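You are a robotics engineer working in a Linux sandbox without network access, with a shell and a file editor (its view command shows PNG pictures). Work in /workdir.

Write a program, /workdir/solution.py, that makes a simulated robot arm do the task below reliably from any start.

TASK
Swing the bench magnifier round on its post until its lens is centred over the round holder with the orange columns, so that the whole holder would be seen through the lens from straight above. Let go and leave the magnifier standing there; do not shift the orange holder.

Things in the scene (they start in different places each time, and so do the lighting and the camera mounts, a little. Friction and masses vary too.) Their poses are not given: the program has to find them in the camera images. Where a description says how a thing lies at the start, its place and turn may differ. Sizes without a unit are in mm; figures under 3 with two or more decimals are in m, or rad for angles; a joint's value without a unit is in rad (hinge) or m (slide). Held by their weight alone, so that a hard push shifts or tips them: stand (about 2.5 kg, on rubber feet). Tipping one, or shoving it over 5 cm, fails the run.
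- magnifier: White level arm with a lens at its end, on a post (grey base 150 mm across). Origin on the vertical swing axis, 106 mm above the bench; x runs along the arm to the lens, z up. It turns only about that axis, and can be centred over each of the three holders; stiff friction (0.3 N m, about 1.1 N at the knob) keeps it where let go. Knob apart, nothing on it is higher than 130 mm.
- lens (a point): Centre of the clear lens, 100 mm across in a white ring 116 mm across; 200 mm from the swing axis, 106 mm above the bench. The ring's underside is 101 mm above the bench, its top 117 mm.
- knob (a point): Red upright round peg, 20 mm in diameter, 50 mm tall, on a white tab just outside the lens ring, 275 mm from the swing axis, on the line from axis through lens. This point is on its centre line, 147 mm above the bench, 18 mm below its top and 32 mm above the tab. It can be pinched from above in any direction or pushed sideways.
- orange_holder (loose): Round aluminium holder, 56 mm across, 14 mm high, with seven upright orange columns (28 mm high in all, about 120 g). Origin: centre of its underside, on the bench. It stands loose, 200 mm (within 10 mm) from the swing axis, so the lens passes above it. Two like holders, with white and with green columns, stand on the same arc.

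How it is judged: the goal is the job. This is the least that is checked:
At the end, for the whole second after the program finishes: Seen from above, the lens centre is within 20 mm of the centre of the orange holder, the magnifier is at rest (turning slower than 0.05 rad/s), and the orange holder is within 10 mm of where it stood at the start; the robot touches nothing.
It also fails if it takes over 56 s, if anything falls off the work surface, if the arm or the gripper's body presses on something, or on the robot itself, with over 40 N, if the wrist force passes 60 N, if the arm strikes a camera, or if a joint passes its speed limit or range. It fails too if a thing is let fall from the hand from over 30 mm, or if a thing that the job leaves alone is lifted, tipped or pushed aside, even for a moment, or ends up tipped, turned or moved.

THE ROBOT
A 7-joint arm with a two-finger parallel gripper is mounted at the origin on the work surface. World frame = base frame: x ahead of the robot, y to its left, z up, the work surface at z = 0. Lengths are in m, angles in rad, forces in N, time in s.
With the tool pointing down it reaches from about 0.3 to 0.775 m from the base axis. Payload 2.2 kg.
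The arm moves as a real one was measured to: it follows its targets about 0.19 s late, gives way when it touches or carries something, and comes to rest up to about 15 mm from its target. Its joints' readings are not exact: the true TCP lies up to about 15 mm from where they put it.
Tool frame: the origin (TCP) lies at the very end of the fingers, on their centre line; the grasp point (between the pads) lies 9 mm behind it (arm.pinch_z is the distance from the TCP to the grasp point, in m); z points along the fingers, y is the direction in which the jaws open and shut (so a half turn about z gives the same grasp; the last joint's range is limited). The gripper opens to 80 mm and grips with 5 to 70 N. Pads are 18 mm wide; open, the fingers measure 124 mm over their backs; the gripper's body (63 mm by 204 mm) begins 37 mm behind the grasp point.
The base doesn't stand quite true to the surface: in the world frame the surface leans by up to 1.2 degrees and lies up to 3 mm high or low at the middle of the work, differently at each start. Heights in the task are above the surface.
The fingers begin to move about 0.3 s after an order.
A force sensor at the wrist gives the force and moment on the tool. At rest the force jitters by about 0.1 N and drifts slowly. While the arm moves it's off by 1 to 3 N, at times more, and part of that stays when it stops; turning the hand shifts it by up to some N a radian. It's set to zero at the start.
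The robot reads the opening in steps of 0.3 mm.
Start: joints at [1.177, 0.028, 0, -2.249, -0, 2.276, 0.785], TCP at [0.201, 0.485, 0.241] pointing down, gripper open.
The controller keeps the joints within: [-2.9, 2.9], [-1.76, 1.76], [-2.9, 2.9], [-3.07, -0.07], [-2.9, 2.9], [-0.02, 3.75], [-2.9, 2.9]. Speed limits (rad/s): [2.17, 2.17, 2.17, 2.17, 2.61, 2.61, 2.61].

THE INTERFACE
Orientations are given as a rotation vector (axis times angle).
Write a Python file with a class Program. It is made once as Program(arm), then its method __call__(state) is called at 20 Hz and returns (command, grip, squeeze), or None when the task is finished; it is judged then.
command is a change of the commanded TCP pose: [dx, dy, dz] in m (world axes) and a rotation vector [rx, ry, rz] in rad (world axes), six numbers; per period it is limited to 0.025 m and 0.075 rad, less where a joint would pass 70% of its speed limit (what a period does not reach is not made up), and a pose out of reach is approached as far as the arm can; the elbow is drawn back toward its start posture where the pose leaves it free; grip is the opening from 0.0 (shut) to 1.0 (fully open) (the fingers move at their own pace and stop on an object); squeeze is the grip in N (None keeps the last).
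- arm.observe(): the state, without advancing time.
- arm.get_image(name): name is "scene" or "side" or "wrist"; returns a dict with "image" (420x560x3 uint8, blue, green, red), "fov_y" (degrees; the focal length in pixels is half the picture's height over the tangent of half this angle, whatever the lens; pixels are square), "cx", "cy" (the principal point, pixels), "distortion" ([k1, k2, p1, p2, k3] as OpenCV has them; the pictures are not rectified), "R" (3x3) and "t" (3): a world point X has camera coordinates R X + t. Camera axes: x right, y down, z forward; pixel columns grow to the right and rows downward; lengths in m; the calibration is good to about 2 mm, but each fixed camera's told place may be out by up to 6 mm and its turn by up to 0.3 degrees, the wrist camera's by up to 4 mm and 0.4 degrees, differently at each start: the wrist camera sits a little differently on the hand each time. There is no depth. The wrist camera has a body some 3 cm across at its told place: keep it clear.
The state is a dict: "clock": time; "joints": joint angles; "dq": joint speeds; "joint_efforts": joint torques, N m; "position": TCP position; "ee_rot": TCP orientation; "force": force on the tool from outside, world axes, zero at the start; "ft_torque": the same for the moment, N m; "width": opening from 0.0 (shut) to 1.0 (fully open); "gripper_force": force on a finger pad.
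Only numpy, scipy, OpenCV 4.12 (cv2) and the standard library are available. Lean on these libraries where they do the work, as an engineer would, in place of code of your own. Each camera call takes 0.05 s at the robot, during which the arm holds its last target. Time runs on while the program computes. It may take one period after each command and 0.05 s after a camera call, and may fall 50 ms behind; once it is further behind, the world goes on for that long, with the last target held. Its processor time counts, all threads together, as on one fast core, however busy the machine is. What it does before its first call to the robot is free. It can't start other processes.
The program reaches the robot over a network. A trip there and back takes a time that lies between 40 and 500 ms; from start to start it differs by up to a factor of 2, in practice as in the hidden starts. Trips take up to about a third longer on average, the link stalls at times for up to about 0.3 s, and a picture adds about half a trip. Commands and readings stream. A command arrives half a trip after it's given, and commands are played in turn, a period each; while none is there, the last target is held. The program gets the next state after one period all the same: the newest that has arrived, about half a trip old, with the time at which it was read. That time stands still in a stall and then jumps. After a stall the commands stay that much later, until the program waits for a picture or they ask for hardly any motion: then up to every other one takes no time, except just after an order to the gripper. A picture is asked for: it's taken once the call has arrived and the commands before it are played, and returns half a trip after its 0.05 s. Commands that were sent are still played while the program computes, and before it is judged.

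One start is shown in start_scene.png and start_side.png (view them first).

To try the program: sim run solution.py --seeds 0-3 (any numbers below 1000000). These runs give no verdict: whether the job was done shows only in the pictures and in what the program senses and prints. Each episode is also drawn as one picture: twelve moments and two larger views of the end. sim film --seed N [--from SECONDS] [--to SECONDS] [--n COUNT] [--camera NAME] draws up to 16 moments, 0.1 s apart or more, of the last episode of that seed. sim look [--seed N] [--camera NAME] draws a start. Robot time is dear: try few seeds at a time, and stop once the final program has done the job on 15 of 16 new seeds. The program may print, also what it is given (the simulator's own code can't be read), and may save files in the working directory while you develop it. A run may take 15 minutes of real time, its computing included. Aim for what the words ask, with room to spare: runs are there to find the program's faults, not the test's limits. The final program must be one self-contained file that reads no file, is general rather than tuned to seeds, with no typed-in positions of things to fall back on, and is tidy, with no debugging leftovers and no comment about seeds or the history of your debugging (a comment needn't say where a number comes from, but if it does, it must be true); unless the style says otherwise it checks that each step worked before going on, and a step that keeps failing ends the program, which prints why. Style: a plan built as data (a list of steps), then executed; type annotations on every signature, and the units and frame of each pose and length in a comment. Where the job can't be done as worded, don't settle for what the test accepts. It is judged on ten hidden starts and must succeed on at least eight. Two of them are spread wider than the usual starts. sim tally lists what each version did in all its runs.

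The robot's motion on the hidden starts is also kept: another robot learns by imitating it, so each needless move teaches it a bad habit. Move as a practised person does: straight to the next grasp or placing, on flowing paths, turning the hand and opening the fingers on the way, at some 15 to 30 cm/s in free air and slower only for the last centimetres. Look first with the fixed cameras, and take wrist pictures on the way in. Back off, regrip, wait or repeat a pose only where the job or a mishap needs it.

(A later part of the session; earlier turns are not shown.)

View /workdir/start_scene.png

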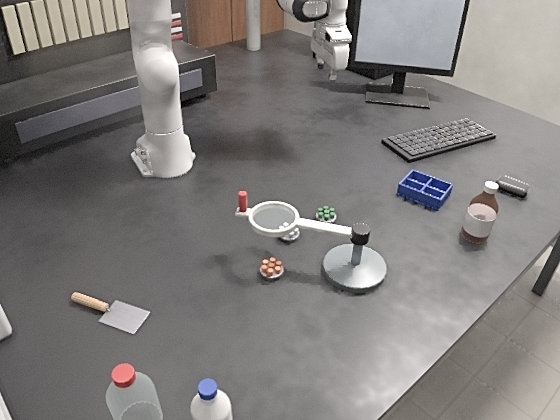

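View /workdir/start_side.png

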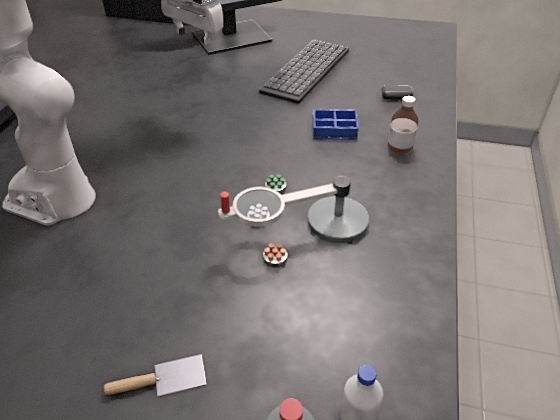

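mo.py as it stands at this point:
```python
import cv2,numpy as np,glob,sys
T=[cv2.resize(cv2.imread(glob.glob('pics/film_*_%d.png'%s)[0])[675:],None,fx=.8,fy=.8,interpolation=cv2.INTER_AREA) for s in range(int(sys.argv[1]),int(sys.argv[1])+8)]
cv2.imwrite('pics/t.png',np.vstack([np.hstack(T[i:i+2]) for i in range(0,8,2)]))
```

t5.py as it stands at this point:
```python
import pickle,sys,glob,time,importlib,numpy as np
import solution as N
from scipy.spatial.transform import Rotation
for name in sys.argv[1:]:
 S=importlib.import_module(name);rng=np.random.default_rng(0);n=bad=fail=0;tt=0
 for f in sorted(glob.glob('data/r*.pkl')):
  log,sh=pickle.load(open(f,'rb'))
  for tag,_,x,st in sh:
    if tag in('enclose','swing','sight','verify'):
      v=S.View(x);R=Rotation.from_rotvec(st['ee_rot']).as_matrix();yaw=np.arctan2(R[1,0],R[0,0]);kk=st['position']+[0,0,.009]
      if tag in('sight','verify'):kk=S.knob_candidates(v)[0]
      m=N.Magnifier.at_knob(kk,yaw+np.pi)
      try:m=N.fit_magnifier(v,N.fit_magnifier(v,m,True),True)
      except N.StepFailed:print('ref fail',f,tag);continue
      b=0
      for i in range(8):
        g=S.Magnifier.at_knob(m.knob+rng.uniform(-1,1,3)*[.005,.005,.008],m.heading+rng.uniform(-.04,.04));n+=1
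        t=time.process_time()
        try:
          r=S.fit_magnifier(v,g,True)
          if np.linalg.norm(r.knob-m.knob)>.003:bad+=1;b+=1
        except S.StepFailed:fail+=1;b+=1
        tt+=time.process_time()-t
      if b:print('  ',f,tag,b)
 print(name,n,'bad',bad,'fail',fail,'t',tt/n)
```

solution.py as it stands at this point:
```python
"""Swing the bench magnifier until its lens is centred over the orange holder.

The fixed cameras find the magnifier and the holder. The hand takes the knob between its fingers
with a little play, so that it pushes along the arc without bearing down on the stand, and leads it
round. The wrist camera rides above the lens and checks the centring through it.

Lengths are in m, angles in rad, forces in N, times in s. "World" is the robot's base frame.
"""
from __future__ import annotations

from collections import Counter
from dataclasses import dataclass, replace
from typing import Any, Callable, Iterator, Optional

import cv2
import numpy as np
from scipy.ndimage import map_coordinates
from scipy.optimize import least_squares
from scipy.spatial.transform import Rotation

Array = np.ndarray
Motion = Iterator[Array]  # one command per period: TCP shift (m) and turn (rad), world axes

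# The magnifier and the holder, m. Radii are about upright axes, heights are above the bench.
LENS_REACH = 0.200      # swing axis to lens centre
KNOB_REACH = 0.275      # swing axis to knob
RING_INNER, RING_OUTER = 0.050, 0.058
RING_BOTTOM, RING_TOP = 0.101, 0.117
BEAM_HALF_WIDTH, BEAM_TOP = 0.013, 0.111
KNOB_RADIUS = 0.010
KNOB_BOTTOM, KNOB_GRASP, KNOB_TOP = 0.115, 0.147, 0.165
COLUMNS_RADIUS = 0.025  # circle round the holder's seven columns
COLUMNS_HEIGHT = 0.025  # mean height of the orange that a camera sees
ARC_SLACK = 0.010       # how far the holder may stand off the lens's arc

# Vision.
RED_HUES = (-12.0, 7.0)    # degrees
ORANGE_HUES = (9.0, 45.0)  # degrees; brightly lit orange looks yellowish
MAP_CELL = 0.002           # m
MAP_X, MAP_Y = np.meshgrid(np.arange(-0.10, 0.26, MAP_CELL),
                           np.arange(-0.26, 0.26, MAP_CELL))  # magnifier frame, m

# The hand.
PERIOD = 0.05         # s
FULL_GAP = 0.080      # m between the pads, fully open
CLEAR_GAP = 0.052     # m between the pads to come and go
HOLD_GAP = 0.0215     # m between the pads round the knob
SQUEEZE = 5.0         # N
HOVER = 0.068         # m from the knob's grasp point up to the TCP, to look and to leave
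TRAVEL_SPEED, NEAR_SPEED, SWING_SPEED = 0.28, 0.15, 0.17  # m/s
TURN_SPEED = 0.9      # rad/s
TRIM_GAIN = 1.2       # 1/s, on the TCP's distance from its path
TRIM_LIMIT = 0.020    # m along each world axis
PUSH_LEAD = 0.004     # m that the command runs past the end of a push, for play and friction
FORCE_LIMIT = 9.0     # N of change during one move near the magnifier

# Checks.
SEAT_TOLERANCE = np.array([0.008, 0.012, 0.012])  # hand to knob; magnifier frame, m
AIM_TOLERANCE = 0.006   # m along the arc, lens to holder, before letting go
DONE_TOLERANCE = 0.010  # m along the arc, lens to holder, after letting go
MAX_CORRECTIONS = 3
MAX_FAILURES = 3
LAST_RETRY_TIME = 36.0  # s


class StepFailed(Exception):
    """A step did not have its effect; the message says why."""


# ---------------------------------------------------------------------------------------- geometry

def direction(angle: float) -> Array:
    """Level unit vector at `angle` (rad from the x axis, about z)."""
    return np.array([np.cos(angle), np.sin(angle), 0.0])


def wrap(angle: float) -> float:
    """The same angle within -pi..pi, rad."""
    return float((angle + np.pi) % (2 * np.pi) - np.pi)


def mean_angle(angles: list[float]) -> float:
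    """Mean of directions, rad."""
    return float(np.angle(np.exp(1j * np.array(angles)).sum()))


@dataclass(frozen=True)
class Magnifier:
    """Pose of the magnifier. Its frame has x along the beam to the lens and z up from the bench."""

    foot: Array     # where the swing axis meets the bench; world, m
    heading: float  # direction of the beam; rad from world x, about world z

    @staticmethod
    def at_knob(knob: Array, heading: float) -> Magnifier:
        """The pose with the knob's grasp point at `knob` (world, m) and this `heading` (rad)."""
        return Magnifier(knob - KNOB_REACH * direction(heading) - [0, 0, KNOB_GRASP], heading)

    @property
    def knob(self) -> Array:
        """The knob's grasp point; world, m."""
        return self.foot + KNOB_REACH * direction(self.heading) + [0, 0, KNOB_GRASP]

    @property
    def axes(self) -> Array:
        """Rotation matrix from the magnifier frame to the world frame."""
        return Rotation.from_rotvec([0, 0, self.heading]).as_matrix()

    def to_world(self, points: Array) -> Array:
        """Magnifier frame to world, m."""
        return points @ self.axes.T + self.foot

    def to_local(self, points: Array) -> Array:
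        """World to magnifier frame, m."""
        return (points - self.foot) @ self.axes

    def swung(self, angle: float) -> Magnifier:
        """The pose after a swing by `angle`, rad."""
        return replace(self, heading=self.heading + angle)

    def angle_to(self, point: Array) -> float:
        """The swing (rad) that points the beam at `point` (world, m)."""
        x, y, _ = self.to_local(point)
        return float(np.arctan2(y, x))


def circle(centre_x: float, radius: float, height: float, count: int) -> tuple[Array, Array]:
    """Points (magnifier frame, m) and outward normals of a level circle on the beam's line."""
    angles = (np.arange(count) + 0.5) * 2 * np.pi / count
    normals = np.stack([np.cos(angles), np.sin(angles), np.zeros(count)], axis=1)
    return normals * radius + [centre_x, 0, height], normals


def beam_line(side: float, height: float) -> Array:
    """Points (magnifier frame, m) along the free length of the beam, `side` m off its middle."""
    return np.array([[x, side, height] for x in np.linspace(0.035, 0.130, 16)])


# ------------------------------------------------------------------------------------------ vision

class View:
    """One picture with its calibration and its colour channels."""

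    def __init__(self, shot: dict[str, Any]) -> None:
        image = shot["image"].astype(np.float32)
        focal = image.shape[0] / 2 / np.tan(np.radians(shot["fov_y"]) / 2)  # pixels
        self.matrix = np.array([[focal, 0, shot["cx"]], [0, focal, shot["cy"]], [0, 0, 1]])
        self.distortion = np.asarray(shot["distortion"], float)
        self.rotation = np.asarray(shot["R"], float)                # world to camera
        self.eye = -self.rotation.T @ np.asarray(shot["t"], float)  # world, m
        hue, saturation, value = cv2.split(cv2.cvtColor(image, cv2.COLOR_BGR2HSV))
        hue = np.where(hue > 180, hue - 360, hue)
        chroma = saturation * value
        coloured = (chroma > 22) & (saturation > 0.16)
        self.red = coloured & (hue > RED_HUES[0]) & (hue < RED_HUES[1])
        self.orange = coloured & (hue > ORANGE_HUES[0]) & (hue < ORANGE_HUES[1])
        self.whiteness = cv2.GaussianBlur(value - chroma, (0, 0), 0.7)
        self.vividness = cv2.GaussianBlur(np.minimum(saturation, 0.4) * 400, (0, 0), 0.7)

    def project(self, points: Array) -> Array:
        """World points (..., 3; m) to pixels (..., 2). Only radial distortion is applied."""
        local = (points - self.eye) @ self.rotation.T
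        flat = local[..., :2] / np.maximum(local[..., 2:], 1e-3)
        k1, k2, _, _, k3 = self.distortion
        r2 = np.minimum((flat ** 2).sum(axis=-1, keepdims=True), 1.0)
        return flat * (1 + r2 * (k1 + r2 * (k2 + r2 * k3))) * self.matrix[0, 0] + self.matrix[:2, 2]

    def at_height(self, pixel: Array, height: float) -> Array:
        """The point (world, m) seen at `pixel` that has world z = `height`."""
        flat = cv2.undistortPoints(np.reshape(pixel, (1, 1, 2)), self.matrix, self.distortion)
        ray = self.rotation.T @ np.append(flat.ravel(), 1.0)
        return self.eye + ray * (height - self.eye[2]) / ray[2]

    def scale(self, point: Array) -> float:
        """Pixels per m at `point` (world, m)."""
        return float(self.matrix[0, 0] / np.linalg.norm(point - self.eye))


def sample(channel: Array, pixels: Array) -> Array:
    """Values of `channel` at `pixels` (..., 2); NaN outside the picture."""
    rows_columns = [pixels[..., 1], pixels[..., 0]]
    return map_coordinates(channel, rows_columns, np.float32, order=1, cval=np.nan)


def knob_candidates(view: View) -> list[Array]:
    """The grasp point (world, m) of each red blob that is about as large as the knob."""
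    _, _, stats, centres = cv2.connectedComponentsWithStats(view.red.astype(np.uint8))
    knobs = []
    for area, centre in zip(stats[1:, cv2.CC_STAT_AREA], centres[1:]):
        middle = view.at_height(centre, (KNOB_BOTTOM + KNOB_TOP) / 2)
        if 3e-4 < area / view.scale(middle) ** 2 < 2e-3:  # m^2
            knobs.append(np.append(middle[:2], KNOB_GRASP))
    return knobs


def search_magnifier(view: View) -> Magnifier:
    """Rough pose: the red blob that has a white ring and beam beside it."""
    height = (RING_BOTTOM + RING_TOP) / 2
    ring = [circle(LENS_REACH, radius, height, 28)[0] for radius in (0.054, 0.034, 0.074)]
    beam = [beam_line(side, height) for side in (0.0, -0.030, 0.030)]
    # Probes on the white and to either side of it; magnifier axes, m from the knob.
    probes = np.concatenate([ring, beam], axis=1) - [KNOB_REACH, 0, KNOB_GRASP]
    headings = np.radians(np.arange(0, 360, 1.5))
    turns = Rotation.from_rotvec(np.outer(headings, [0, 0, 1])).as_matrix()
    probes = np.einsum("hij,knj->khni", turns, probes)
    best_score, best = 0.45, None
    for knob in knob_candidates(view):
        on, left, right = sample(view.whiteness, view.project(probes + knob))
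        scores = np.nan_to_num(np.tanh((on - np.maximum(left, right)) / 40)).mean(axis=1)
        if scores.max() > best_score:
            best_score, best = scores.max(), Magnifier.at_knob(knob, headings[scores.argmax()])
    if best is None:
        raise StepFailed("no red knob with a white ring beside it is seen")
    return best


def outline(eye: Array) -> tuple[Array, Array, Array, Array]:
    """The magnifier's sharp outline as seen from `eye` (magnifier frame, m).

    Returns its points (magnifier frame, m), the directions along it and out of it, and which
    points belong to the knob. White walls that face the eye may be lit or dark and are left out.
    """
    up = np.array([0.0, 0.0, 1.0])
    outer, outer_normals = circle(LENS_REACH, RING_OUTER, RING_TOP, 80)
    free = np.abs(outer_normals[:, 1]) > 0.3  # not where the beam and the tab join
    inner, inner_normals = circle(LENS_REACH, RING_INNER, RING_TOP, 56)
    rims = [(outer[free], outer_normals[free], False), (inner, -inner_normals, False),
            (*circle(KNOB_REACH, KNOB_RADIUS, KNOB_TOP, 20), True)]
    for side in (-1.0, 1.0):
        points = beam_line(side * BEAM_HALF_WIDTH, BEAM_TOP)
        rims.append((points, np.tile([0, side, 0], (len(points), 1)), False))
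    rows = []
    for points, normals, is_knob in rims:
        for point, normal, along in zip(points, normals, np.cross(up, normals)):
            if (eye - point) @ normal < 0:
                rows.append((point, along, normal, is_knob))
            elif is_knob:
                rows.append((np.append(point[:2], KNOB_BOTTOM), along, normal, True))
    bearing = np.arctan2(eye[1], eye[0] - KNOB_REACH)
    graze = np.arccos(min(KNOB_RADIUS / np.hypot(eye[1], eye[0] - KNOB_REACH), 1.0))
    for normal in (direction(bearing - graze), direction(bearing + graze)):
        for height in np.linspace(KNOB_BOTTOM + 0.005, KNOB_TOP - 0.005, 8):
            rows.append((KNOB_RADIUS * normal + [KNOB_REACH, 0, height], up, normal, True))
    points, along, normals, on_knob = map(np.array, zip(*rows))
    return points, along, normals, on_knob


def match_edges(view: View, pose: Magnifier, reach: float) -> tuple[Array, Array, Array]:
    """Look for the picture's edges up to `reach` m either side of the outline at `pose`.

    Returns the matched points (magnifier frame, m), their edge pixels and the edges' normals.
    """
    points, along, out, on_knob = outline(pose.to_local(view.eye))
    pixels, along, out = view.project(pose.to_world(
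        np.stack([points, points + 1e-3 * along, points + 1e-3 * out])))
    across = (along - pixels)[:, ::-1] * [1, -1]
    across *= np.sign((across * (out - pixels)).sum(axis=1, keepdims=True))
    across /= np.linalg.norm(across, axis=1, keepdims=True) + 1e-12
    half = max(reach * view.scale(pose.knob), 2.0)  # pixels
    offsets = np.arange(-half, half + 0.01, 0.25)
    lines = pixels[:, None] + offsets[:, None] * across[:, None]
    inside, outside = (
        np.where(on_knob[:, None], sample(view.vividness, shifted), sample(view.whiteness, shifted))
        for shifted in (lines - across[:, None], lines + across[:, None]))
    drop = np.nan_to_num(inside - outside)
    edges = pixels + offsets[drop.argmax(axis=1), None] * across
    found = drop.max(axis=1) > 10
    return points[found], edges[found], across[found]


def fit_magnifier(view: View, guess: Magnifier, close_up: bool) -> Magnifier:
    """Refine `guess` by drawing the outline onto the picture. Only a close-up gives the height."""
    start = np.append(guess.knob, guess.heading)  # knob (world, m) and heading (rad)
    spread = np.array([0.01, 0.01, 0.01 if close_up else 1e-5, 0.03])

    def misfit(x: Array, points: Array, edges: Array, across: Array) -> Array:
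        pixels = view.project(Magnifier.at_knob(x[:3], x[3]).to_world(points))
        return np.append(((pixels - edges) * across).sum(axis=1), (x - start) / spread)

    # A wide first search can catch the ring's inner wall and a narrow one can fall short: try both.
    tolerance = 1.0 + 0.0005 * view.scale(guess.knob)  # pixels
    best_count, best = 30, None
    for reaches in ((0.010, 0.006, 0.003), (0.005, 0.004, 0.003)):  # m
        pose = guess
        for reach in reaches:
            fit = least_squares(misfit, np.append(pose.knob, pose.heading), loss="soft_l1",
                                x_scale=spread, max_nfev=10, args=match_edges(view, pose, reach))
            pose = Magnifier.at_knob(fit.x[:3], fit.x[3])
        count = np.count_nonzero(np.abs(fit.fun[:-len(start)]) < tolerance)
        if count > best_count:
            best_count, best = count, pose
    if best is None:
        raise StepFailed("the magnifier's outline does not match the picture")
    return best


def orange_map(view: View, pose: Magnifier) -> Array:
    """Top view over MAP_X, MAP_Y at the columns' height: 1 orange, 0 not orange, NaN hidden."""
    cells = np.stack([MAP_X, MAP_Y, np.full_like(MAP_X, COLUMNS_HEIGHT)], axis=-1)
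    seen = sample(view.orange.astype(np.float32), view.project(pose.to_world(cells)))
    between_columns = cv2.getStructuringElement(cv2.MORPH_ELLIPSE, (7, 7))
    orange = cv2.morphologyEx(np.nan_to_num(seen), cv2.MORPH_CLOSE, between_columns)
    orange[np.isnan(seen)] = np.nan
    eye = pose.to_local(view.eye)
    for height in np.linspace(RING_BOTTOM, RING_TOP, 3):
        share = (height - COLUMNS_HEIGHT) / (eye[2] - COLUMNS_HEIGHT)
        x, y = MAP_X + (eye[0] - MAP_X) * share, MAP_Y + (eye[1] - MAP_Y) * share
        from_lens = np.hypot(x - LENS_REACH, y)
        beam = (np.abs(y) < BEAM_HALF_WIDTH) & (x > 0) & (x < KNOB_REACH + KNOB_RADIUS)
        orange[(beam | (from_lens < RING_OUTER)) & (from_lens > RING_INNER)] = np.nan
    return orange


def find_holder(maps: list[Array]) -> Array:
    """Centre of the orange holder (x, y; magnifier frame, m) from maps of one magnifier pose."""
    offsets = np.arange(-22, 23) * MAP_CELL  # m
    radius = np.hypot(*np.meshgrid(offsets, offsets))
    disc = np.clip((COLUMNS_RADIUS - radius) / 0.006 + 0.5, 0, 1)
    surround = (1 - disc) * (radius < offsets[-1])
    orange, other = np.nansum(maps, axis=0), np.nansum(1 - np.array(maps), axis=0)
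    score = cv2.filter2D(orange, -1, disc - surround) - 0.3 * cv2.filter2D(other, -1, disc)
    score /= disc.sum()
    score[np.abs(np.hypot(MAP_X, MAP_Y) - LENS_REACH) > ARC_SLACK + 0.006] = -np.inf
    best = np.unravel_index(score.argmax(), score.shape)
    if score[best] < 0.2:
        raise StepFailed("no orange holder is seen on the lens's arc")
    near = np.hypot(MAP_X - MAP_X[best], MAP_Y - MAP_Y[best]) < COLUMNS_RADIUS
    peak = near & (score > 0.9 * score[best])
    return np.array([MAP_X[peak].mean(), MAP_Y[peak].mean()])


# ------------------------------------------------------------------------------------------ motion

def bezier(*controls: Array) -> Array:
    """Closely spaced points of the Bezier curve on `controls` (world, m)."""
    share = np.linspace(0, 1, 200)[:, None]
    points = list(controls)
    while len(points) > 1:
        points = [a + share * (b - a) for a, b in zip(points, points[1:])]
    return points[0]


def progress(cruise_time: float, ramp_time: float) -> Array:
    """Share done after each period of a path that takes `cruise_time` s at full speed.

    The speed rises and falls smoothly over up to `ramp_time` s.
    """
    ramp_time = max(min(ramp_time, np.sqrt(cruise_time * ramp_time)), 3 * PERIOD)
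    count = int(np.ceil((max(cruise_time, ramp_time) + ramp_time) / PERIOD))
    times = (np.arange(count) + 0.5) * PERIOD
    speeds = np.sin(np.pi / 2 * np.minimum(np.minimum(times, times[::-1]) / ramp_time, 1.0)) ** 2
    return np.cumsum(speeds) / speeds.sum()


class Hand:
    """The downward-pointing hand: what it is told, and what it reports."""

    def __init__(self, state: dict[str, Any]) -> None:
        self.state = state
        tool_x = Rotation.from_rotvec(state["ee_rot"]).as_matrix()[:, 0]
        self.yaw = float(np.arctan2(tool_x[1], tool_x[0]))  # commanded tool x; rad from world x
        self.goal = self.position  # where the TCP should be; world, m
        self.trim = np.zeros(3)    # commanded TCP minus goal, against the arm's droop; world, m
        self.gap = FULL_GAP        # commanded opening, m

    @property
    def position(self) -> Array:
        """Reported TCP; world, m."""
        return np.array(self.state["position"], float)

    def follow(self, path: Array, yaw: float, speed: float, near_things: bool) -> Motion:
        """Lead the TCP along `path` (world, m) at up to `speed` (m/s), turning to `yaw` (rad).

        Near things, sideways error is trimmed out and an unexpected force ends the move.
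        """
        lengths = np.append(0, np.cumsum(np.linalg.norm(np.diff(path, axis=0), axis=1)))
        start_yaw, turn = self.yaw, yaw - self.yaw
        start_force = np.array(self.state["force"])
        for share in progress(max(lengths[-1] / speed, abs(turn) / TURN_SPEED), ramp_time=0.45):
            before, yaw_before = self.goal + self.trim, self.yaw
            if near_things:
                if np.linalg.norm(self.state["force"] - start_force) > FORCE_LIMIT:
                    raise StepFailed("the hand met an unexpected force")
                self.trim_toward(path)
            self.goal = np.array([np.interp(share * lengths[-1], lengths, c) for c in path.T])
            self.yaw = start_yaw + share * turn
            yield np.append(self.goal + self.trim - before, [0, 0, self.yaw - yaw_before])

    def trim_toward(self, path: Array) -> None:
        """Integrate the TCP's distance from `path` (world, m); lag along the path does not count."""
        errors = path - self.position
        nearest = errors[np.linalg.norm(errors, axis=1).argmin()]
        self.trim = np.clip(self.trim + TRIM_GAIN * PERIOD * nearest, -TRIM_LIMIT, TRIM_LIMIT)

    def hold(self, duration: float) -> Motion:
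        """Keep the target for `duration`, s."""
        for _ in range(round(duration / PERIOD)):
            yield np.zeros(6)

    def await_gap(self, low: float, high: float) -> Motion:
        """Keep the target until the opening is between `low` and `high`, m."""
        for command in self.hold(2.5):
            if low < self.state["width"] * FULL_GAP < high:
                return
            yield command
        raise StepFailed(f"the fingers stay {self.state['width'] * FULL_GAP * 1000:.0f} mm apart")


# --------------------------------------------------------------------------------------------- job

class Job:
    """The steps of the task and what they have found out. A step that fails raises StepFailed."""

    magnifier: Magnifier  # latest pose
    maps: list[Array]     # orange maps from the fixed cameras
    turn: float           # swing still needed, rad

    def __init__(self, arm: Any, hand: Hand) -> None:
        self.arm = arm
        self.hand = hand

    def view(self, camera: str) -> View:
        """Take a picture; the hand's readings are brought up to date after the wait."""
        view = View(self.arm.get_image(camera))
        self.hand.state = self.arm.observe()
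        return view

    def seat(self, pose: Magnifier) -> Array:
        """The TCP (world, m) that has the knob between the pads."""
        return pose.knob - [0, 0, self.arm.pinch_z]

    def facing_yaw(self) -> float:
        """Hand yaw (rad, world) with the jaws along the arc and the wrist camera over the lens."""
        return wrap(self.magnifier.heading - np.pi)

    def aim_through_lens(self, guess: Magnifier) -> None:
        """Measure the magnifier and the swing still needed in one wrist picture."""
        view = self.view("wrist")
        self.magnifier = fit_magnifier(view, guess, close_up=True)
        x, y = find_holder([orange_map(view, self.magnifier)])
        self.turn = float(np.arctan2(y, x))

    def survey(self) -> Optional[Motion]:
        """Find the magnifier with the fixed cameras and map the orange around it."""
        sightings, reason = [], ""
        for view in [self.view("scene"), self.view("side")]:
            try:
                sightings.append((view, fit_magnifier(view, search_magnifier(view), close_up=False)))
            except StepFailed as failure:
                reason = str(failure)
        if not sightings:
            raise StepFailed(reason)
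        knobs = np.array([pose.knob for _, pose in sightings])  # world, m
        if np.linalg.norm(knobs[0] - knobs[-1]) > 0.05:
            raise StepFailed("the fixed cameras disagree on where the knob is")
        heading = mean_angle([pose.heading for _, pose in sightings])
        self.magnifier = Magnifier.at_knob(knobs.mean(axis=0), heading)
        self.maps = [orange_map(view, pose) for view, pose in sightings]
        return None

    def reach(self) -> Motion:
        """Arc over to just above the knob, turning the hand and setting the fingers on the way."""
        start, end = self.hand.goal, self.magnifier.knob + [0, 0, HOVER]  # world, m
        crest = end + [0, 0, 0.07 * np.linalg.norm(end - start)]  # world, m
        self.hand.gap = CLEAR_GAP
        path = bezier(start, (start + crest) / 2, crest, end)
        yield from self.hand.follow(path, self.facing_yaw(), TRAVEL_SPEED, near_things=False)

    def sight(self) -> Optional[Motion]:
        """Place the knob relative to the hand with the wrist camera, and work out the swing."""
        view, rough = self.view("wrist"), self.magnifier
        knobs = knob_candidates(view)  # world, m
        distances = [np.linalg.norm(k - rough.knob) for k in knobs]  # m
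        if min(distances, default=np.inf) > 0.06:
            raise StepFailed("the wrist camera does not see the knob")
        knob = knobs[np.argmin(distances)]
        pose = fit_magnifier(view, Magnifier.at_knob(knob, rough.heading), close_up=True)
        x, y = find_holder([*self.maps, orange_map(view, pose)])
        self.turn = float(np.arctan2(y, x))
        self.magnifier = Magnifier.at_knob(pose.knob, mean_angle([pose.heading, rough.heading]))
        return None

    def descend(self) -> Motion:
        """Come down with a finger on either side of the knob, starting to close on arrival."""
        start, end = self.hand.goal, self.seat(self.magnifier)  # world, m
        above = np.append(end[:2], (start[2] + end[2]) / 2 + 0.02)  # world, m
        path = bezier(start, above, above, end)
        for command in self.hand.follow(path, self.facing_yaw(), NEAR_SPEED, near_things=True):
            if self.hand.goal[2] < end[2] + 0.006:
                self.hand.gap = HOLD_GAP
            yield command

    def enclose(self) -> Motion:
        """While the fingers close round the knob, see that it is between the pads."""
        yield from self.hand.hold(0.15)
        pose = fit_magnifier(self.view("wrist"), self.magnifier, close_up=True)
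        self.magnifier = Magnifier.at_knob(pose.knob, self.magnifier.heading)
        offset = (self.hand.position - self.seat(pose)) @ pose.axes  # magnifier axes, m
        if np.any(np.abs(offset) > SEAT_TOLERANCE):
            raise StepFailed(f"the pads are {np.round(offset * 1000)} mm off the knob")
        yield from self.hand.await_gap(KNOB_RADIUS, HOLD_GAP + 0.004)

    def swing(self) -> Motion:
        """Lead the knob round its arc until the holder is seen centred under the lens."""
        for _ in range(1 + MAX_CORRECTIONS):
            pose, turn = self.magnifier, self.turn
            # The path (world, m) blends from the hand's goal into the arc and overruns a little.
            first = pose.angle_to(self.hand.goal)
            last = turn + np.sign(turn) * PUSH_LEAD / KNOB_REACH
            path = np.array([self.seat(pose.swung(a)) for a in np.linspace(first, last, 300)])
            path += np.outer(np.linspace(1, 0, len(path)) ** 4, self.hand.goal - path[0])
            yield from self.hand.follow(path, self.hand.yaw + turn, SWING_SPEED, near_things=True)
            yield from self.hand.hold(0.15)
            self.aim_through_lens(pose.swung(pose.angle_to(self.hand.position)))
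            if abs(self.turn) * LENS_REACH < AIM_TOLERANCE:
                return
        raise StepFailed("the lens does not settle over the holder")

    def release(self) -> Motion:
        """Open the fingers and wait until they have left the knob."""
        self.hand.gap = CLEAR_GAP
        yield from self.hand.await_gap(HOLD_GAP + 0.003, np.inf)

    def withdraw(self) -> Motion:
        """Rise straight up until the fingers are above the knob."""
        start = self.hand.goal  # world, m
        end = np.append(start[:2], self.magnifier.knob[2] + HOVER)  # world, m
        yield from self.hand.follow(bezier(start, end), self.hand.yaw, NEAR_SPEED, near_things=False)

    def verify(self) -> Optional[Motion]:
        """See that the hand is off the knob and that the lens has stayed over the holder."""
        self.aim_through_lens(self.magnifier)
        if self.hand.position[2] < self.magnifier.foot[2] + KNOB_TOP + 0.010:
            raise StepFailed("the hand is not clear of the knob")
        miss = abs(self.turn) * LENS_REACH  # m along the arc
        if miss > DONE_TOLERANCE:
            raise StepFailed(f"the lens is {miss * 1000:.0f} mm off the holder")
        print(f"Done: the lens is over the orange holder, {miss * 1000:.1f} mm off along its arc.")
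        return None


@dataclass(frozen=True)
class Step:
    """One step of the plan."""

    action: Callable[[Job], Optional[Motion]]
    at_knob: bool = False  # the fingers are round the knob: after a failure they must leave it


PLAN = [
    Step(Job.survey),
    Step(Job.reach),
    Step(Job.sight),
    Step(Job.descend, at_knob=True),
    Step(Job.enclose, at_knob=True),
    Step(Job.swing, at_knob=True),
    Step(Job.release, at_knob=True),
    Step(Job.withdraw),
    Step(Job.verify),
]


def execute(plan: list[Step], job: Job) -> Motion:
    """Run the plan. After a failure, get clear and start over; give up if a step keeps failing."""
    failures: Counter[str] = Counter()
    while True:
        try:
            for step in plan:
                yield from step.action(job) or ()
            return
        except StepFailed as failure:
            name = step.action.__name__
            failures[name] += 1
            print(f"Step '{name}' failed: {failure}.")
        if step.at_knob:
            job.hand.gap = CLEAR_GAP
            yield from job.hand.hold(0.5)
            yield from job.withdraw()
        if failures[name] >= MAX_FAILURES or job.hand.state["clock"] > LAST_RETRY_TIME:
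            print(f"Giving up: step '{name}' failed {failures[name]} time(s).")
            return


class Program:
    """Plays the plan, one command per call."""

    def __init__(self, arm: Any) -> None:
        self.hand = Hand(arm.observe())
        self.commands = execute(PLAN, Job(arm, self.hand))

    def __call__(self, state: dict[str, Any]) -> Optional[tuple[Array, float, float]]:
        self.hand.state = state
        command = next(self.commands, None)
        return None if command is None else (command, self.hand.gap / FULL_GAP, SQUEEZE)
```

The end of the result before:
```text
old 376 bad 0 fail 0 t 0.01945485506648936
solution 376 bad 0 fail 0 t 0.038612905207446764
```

```bash
cd /workdir; cp old.py solution.py; python3 - <<'E'
import pickle,glob,numpy as np
for f in sorted(glob.glob('data/r*.pkl')):
    log,sh=pickle.load(open(f,'rb'));st=[s[3] for s in sh if s[0]=='swing'][0]
    prev=[l[1] for l in log if l[1]['clock']<st['clock']-.05][-1]
    print(f,'hand travel between guess and picture, mm',round(1e3*np.linalg.norm(prev['position']-st['position']),1))
s=open('solution.py').read()
def r(a,b):
    global s
    assert s.count(a)==1,a
    s=s.replace(a,b)
r('''    def aim_through_lens(self, guess: Magnifier) -> None:
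        """Measure the magnifier and the swing still needed in one wrist picture."""
        view = self.view("wrist")
''','''    def aim_through_lens(self, view: View, guess: Magnifier) -> None:
        """Measure the magnifier and the swing still needed in one wrist picture."""
''')
r('''            self.aim_through_lens(pose.swung(pose.angle_to(self.hand.position)))
''','''            view = self.view("wrist")
            self.aim_through_lens(view, pose.swung(pose.angle_to(self.hand.position)))
''')
r("self.aim_through_lens(self.magnifier)",'self.aim_through_lens(self.view("wrist"), self.magnifier)')
open('solution.py','w').write(s)
E
sim run solution.py --seeds 201 | grep -v drawn;  sim run solution.py --seeds 300-307 | grep -v -e drawn -e printed; python3 mo.py 300
```

View /workdir/pics/t.png

```text
data/r00712.pkl hand travel between guess and picture, mm 22.1
data/r20071.pkl hand travel between guess and picture, mm 7.0
data/r26678.pkl hand travel between guess and picture, mm 9.6
data/r29031.pkl hand travel between guess and picture, mm 7.1
data/r29516.pkl hand travel between guess and picture, mm 14.8
data/r33193.pkl hand travel between guess and picture, mm 12.0
data/r71477.pkl hand travel between guess and picture, mm 5.6
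data/r94386.pkl hand travel between guess and picture, mm 9.6
data/r98909.pkl hand travel between guess and picture, mm 4.2
seed 201: ran (9.67 s, 0.05 s of it while the program computed)
  peaks (forces smoothed over 0.04 s; joint_speed as a share of its limit): {'wrist_N': 2.42, 'joint_speed': 0.28}
  printed:
    Done: the lens is over the orange holder, 1.7 mm off along its arc.
1 run
seed 300: ran (9.28 s, 0.05 s of it while the program computed)
  peaks (forces smoothed over 0.04 s; joint_speed as a share of its limit): {'wrist_N': 2.48, 'joint_speed': 0.36}
    Done: the lens is over the orange holder, 3.1 mm off along its arc.
seed 301: ran (12.68 s, 0.05 s of it while the program computed)
  peaks (forces smoothed over 0.04 s; joint_speed as a share of its limit): {'wrist_N': 2.4, 'joint_speed': 0.39}
    Done: the lens is over the orange holder, 2.1 mm off along its arc.
seed 302: ran (10.16 s, 0.07 s of it while the program computed)
  peaks (forces smoothed over 0.04 s; joint_speed as a share of its limit): {'wrist_N': 2.45, 'joint_speed': 0.34}
    Done: the lens is over the orange holder, 1.2 mm off along its arc.
seed 303: ran (11.77 s)
  peaks (forces smoothed over 0.04 s; joint_speed as a share of its limit): {'wrist_N': 2.52, 'joint_speed': 0.38}
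    Done: the lens is over the orange holder, 2.6 mm off along its arc.
seed 304: ran (9.05 s)
  peaks (forces smoothed over 0.04 s; joint_speed as a share of its limit): {'wrist_N': 2.38, 'joint_speed': 0.3}
    Done: the lens is over the orange holder, 3.6 mm off along its arc.
seed 305: ran (10.11 s)
  peaks (forces smoothed over 0.04 s; joint_speed as a share of its limit): {'wrist_N': 2.42, 'joint_speed': 0.29}
    Done: the lens is over the orange holder, 4.1 mm off along its arc.
seed 306: ran (11.57 s)
  peaks (forces smoothed over 0.04 s; joint_speed as a share of its limit): {'wrist_N': 2.32, 'joint_speed': 0.38}
    Done: the lens is over the orange holder, 4.0 mm off along its arc.
seed 307: ran (10.21 s)
  peaks (forces smoothed over 0.04 s; joint_speed as a share of its limit): {'wrist_N': 2.43, 'joint_speed': 0.28}
    Done: the lens is over the orange holder, 6.9 mm off along its arc.
8 run
```

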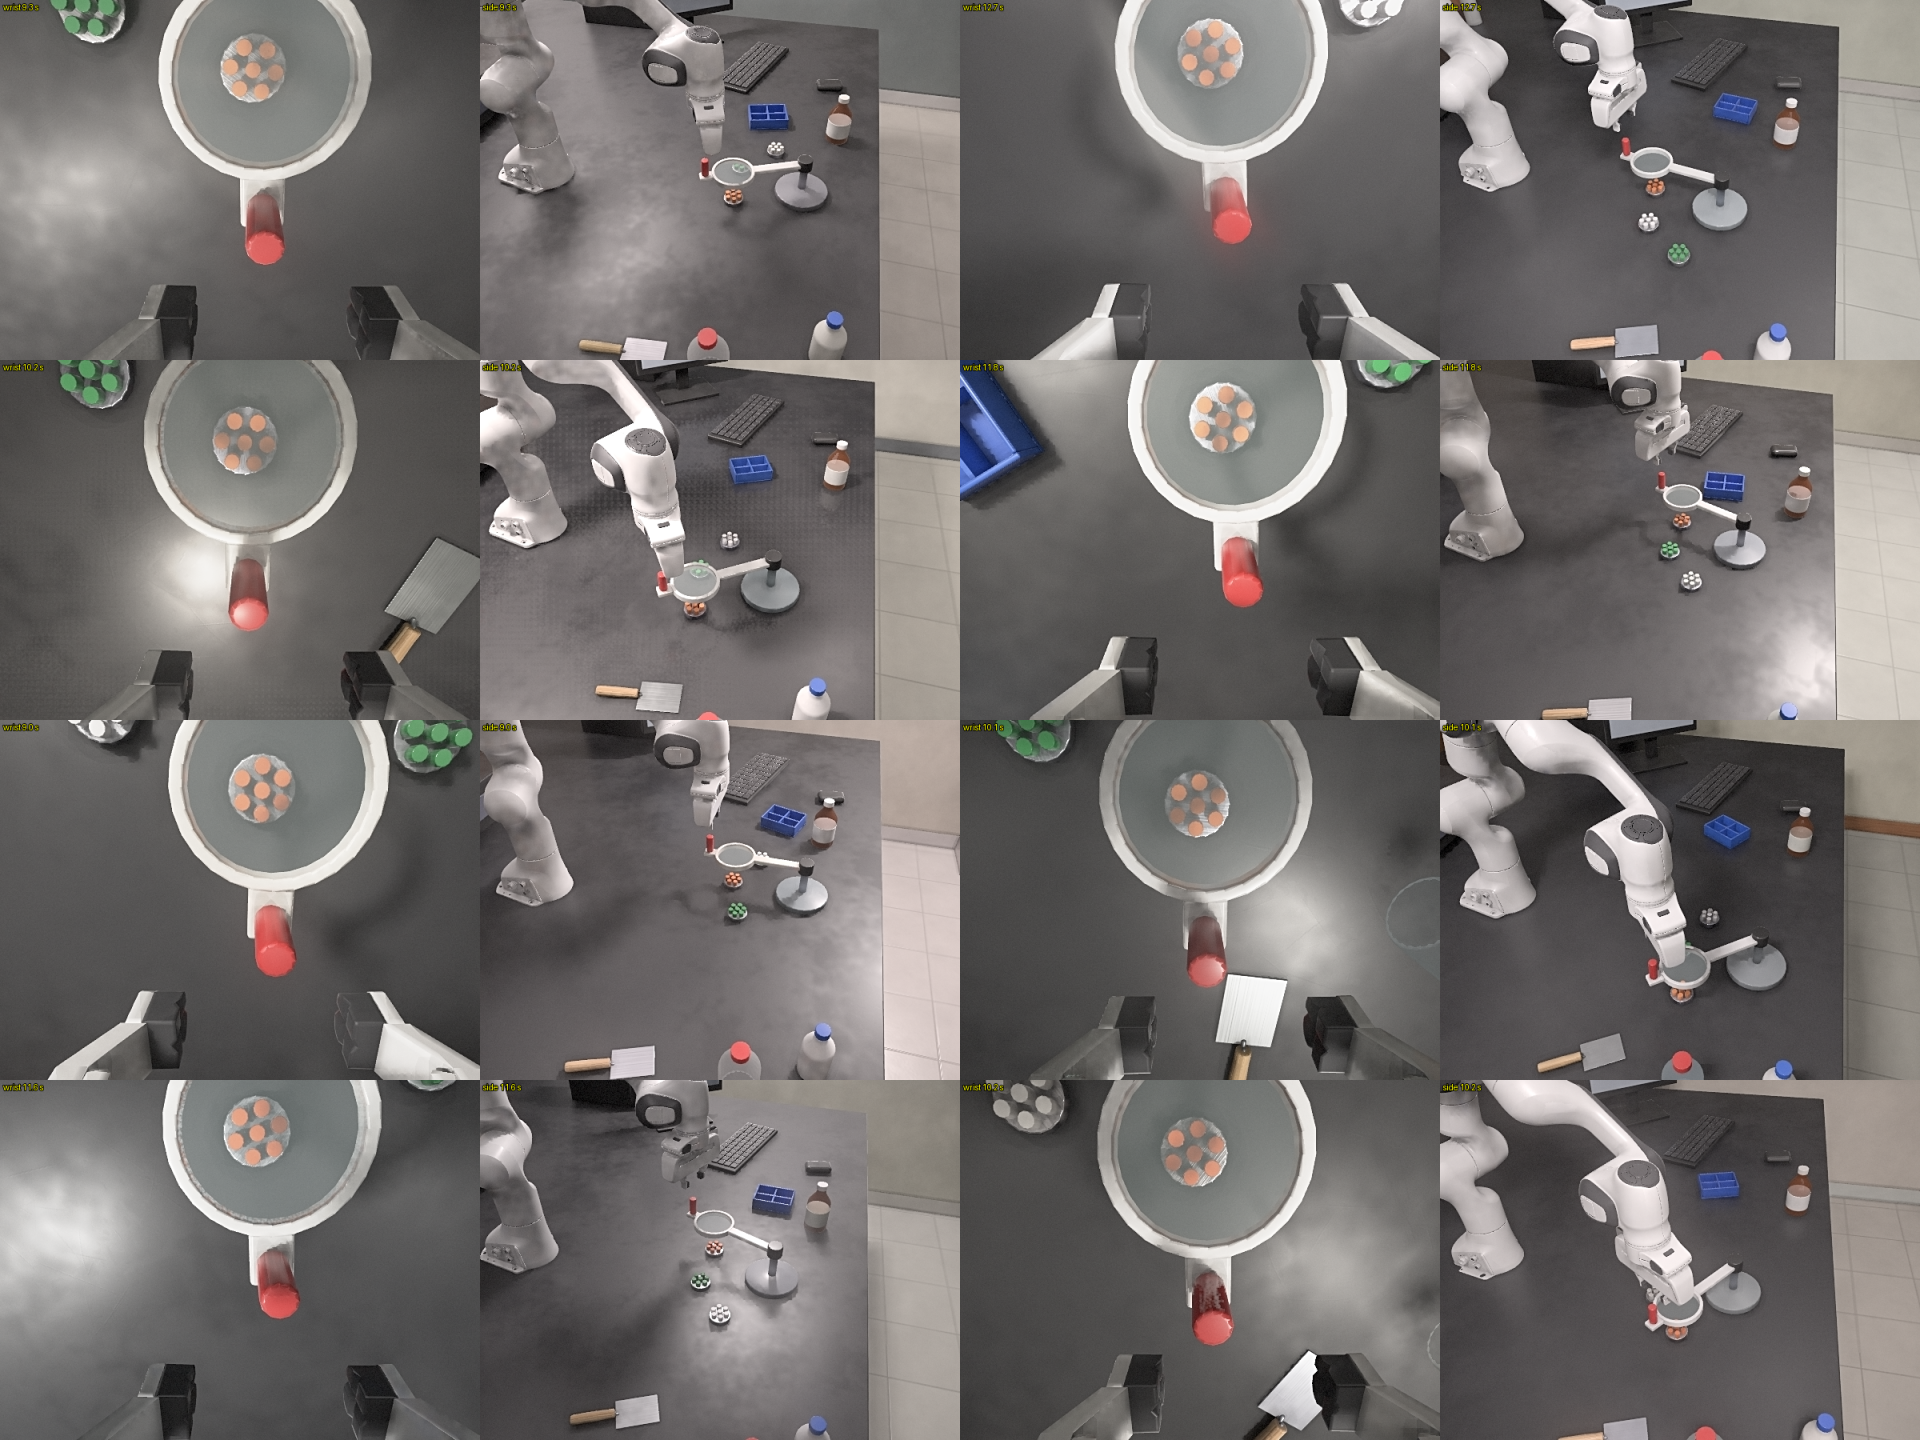

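```bash
cd /workdir; sim run solution.py --seeds 308-315 | grep -v -e drawn -e printed; python3 mo.py 308; sim tally; sed -n '/^class Job/,$p' solution.py; awk 'length>105' solution.py
```

View /workdir/pics/t.png

```text
seed 308: ran (10.97 s)
  peaks (forces smoothed over 0.04 s; joint_speed as a share of its limit): {'wrist_N': 2.4, 'joint_speed': 0.37}
    Done: the lens is over the orange holder, 1.0 mm off along its arc.
seed 309: ran (10.58 s)
  peaks (forces smoothed over 0.04 s; joint_speed as a share of its limit): {'wrist_N': 2.34, 'joint_speed': 0.38}
    Done: the lens is over the orange holder, 1.9 mm off along its arc.
seed 310: ran (10.79 s, 0.05 s of it while the program computed)
  peaks (forces smoothed over 0.04 s; joint_speed as a share of its limit): {'wrist_N': 2.63, 'joint_speed': 0.38}
    Done: the lens is over the orange holder, 4.0 mm off along its arc.
seed 311: ran (9.77 s, 0.05 s of it while the program computed)
  peaks (forces smoothed over 0.04 s; joint_speed as a share of its limit): {'wrist_N': 2.25, 'joint_speed': 0.28}
    Done: the lens is over the orange holder, 4.8 mm off along its arc.
seed 312: ran (11.18 s)
  peaks (forces smoothed over 0.04 s; joint_speed as a share of its limit): {'wrist_N': 2.56, 'joint_speed': 0.37}
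    Done: the lens is over the orange holder, 4.1 mm off along its arc.
seed 313: ran (9.88 s)
  peaks (forces smoothed over 0.04 s; joint_speed as a share of its limit): {'wrist_N': 2.41, 'joint_speed': 0.35}
    Done: the lens is over the orange holder, 0.3 mm off along its arc.
seed 314: ran (9.37 s)
  peaks (forces smoothed over 0.04 s; joint_speed as a share of its limit): {'wrist_N': 2.48, 'joint_speed': 0.32}
    Done: the lens is over the orange holder, 1.0 mm off along its arc.
seed 315: ran (8.97 s)
  peaks (forces smoothed over 0.04 s; joint_speed as a share of its limit): {'wrist_N': 2.42, 'joint_speed': 0.25}
    Done: the lens is over the orange holder, 3.2 mm off along its arc.
8 run
version 1, cap.py: 8 runs, on seeds 0-7; peak wrist force 0 N, highest fall 0 mm, largest shift of a thing to be left alone 0 mm
version 2, x.py: 2 runs, on seeds 0-1; peak wrist force 8 N, highest fall 0 mm, largest shift of a thing to be left alone 0 mm
version 3, dev.py: 4 runs, on seeds 0-3; peak wrist force 3 N, highest fall 0 mm, largest shift of a thing to be left alone 0 mm
version 4, fault.py: 2 runs, on seeds 4-5; peak wrist force 2 N, highest fall 0 mm, largest shift of a thing to be left alone 0 mm
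version 5, solution.py: 8 runs, on seeds 100-107; peak wrist force 2 N, highest fall 0 mm, largest shift of a thing to be left alone 0 mm
version 6, solution.py: 8 runs, on seeds 200-207; peak wrist force 3 N, highest fall 0 mm, largest shift of a thing to be left alone 0 mm
version 7, dev.py: 3 runs, on seeds 201,204,206; peak wrist force 2 N, highest fall 0 mm, largest shift of a thing to be left alone 0 mm
version 8, solution.py as it stands: 17 runs, on seeds 201,300-315; peak wrist force 3 N, highest fall 0 mm, largest shift of a thing to be left alone 0 mm
class Job:
    """The steps of the task and what they have found out. A step that fails raises StepFailed."""

    magnifier: Magnifier  # latest pose
    maps: list[Array]     # orange maps from the fixed cameras
    turn: float           # swing still needed, rad

    def __init__(self, arm: Any, hand: Hand) -> None:
        self.arm = arm
        self.hand = hand

    def view(self, camera: str) -> View:
        """Take a picture; the hand's readings are brought up to date after the wait."""
        view = View(self.arm.get_image(camera))
        self.hand.state = self.arm.observe()
        return view

    def seat(self, pose: Magnifier) -> Array:
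        """The TCP (world, m) that has the knob between the pads."""
        return pose.knob - [0, 0, self.arm.pinch_z]

    def facing_yaw(self) -> float:
        """Hand yaw (rad, world) with the jaws along the arc and the wrist camera over the lens."""
        return wrap(self.magnifier.heading - np.pi)

    def aim_through_lens(self, view: View, guess: Magnifier) -> None:
        """Measure the magnifier and the swing still needed in one wrist picture."""
        self.magnifier = fit_magnifier(view, guess, close_up=True)
        x, y = find_holder([orange_map(view, self.magnifier)])
        self.turn = float(np.arctan2(y, x))

    def survey(self) -> Optional[Motion]:
        """Find the magnifier with the fixed cameras and map the orange around it."""
        sightings, reason = [], ""
        for view in [self.view("scene"), self.view("side")]:
            try:
                sightings.append((view, fit_magnifier(view, search_magnifier(view), close_up=False)))
            except StepFailed as failure:
                reason = str(failure)
        if not sightings:
            raise StepFailed(reason)
        knobs = np.array([pose.knob for _, pose in sightings])  # world, m
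        if np.linalg.norm(knobs[0] - knobs[-1]) > 0.05:
            raise StepFailed("the fixed cameras disagree on where the knob is")
        heading = mean_angle([pose.heading for _, pose in sightings])
        self.magnifier = Magnifier.at_knob(knobs.mean(axis=0), heading)
        self.maps = [orange_map(view, pose) for view, pose in sightings]
        return None

    def reach(self) -> Motion:
        """Arc over to just above the knob, turning the hand and setting the fingers on the way."""
        start, end = self.hand.goal, self.magnifier.knob + [0, 0, HOVER]  # world, m
        crest = end + [0, 0, 0.07 * np.linalg.norm(end - start)]  # world, m
        self.hand.gap = CLEAR_GAP
        path = bezier(start, (start + crest) / 2, crest, end)
        yield from self.hand.follow(path, self.facing_yaw(), TRAVEL_SPEED, near_things=False)

    def sight(self) -> Optional[Motion]:
        """Place the knob relative to the hand with the wrist camera, and work out the swing."""
        view, rough = self.view("wrist"), self.magnifier
        knobs = knob_candidates(view)  # world, m
        distances = [np.linalg.norm(k - rough.knob) for k in knobs]  # m
        if min(distances, default=np.inf) > 0.06:
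            raise StepFailed("the wrist camera does not see the knob")
        knob = knobs[np.argmin(distances)]
        pose = fit_magnifier(view, Magnifier.at_knob(knob, rough.heading), close_up=True)
        x, y = find_holder([*self.maps, orange_map(view, pose)])
        self.turn = float(np.arctan2(y, x))
        self.magnifier = Magnifier.at_knob(pose.knob, mean_angle([pose.heading, rough.heading]))
        return None

    def descend(self) -> Motion:
        """Come down with a finger on either side of the knob, starting to close on arrival."""
        start, end = self.hand.goal, self.seat(self.magnifier)  # world, m
        above = np.append(end[:2], (start[2] + end[2]) / 2 + 0.02)  # world, m
        path = bezier(start, above, above, end)
        for command in self.hand.follow(path, self.facing_yaw(), NEAR_SPEED, near_things=True):
            if self.hand.goal[2] < end[2] + 0.006:
                self.hand.gap = HOLD_GAP
            yield command

    def enclose(self) -> Motion:
        """While the fingers close round the knob, see that it is between the pads."""
        yield from self.hand.hold(0.15)
        pose = fit_magnifier(self.view("wrist"), self.magnifier, close_up=True)
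        self.magnifier = Magnifier.at_knob(pose.knob, self.magnifier.heading)
        offset = (self.hand.position - self.seat(pose)) @ pose.axes  # magnifier axes, m
        if np.any(np.abs(offset) > SEAT_TOLERANCE):
            raise StepFailed(f"the pads are {np.round(offset * 1000)} mm off the knob")
        yield from self.hand.await_gap(KNOB_RADIUS, HOLD_GAP + 0.004)

    def swing(self) -> Motion:
        """Lead the knob round its arc until the holder is seen centred under the lens."""
        for _ in range(1 + MAX_CORRECTIONS):
            pose, turn = self.magnifier, self.turn
            # The path (world, m) blends from the hand's goal into the arc and overruns a little.
            first = pose.angle_to(self.hand.goal)
            last = turn + np.sign(turn) * PUSH_LEAD / KNOB_REACH
            path = np.array([self.seat(pose.swung(a)) for a in np.linspace(first, last, 300)])
            path += np.outer(np.linspace(1, 0, len(path)) ** 4, self.hand.goal - path[0])
            yield from self.hand.follow(path, self.hand.yaw + turn, SWING_SPEED, near_things=True)
            yield from self.hand.hold(0.15)
            view = self.view("wrist")
            self.aim_through_lens(view, pose.swung(pose.angle_to(self.hand.position)))
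            if abs(self.turn) * LENS_REACH < AIM_TOLERANCE:
                return
        raise StepFailed("the lens does not settle over the holder")

    def release(self) -> Motion:
        """Open the fingers and wait until they have left the knob."""
        self.hand.gap = CLEAR_GAP
        yield from self.hand.await_gap(HOLD_GAP + 0.003, np.inf)

    def withdraw(self) -> Motion:
        """Rise straight up until the fingers are above the knob."""
        start = self.hand.goal  # world, m
        end = np.append(start[:2], self.magnifier.knob[2] + HOVER)  # world, m
        yield from self.hand.follow(bezier(start, end), self.hand.yaw, NEAR_SPEED, near_things=False)

    def verify(self) -> Optional[Motion]:
        """See that the hand is off the knob and that the lens has stayed over the holder."""
        self.aim_through_lens(self.view("wrist"), self.magnifier)
        if self.hand.position[2] < self.magnifier.foot[2] + KNOB_TOP + 0.010:
            raise StepFailed("the hand is not clear of the knob")
        miss = abs(self.turn) * LENS_REACH  # m along the arc
        if miss > DONE_TOLERANCE:
            raise StepFailed(f"the lens is {miss * 1000:.0f} mm off the holder")
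        print(f"Done: the lens is over the orange holder, {miss * 1000:.1f} mm off along its arc.")
        return None


@dataclass(frozen=True)
class Step:
    """One step of the plan."""

    action: Callable[[Job], Optional[Motion]]
    at_knob: bool = False  # the fingers are round the knob: after a failure they must leave it


PLAN = [
    Step(Job.survey),
    Step(Job.reach),
    Step(Job.sight),
    Step(Job.descend, at_knob=True),
    Step(Job.enclose, at_knob=True),
    Step(Job.swing, at_knob=True),
    Step(Job.release, at_knob=True),
    Step(Job.withdraw),
    Step(Job.verify),
]


def execute(plan: list[Step], job: Job) -> Motion:
    """Run the plan. After a failure, get clear and start over; give up if a step keeps failing."""
    failures: Counter[str] = Counter()
    while True:
        try:
            for step in plan:
                yield from step.action(job) or ()
            return
        except StepFailed as failure:
            name = step.action.__name__
            failures[name] += 1
            print(f"Step '{name}' failed: {failure}.")
        if step.at_knob:
            job.hand.gap = CLEAR_GAP
            yield from job.hand.hold(0.5)
            yield from job.withdraw()
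        if failures[name] >= MAX_FAILURES or job.hand.state["clock"] > LAST_RETRY_TIME:
            print(f"Giving up: step '{name}' failed {failures[name]} time(s).")
            return


class Program:
    """Plays the plan, one command per call."""

    def __init__(self, arm: Any) -> None:
        self.hand = Hand(arm.observe())
        self.commands = execute(PLAN, Job(arm, self.hand))

    def __call__(self, state: dict[str, Any]) -> Optional[tuple[Array, float, float]]:
        self.hand.state = state
        command = next(self.commands, None)
        return None if command is None else (command, self.hand.gap / FULL_GAP, SQUEEZE)
```

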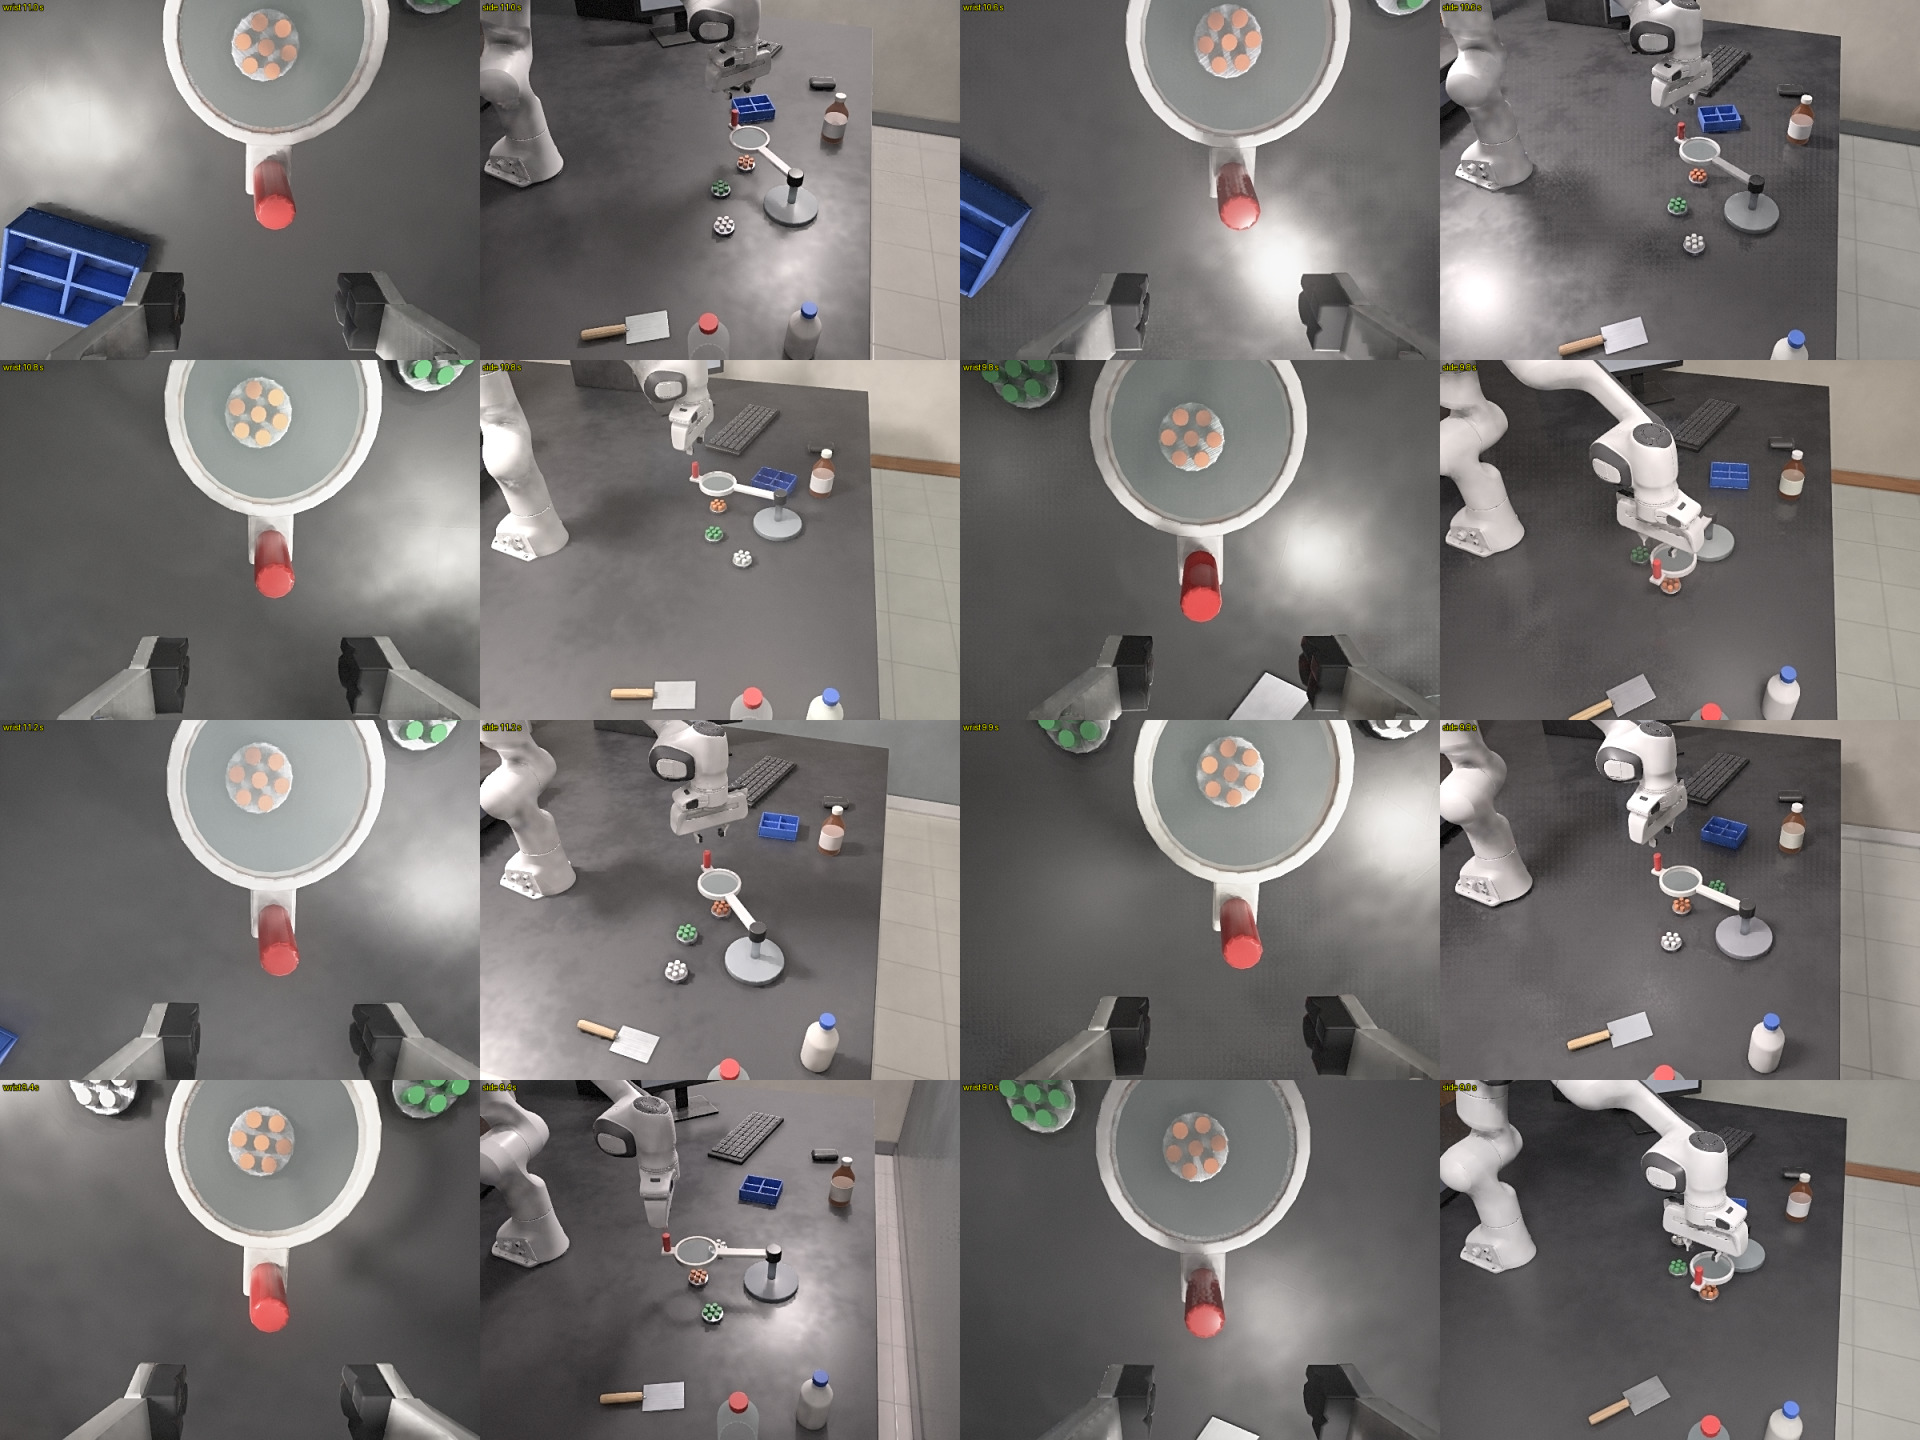

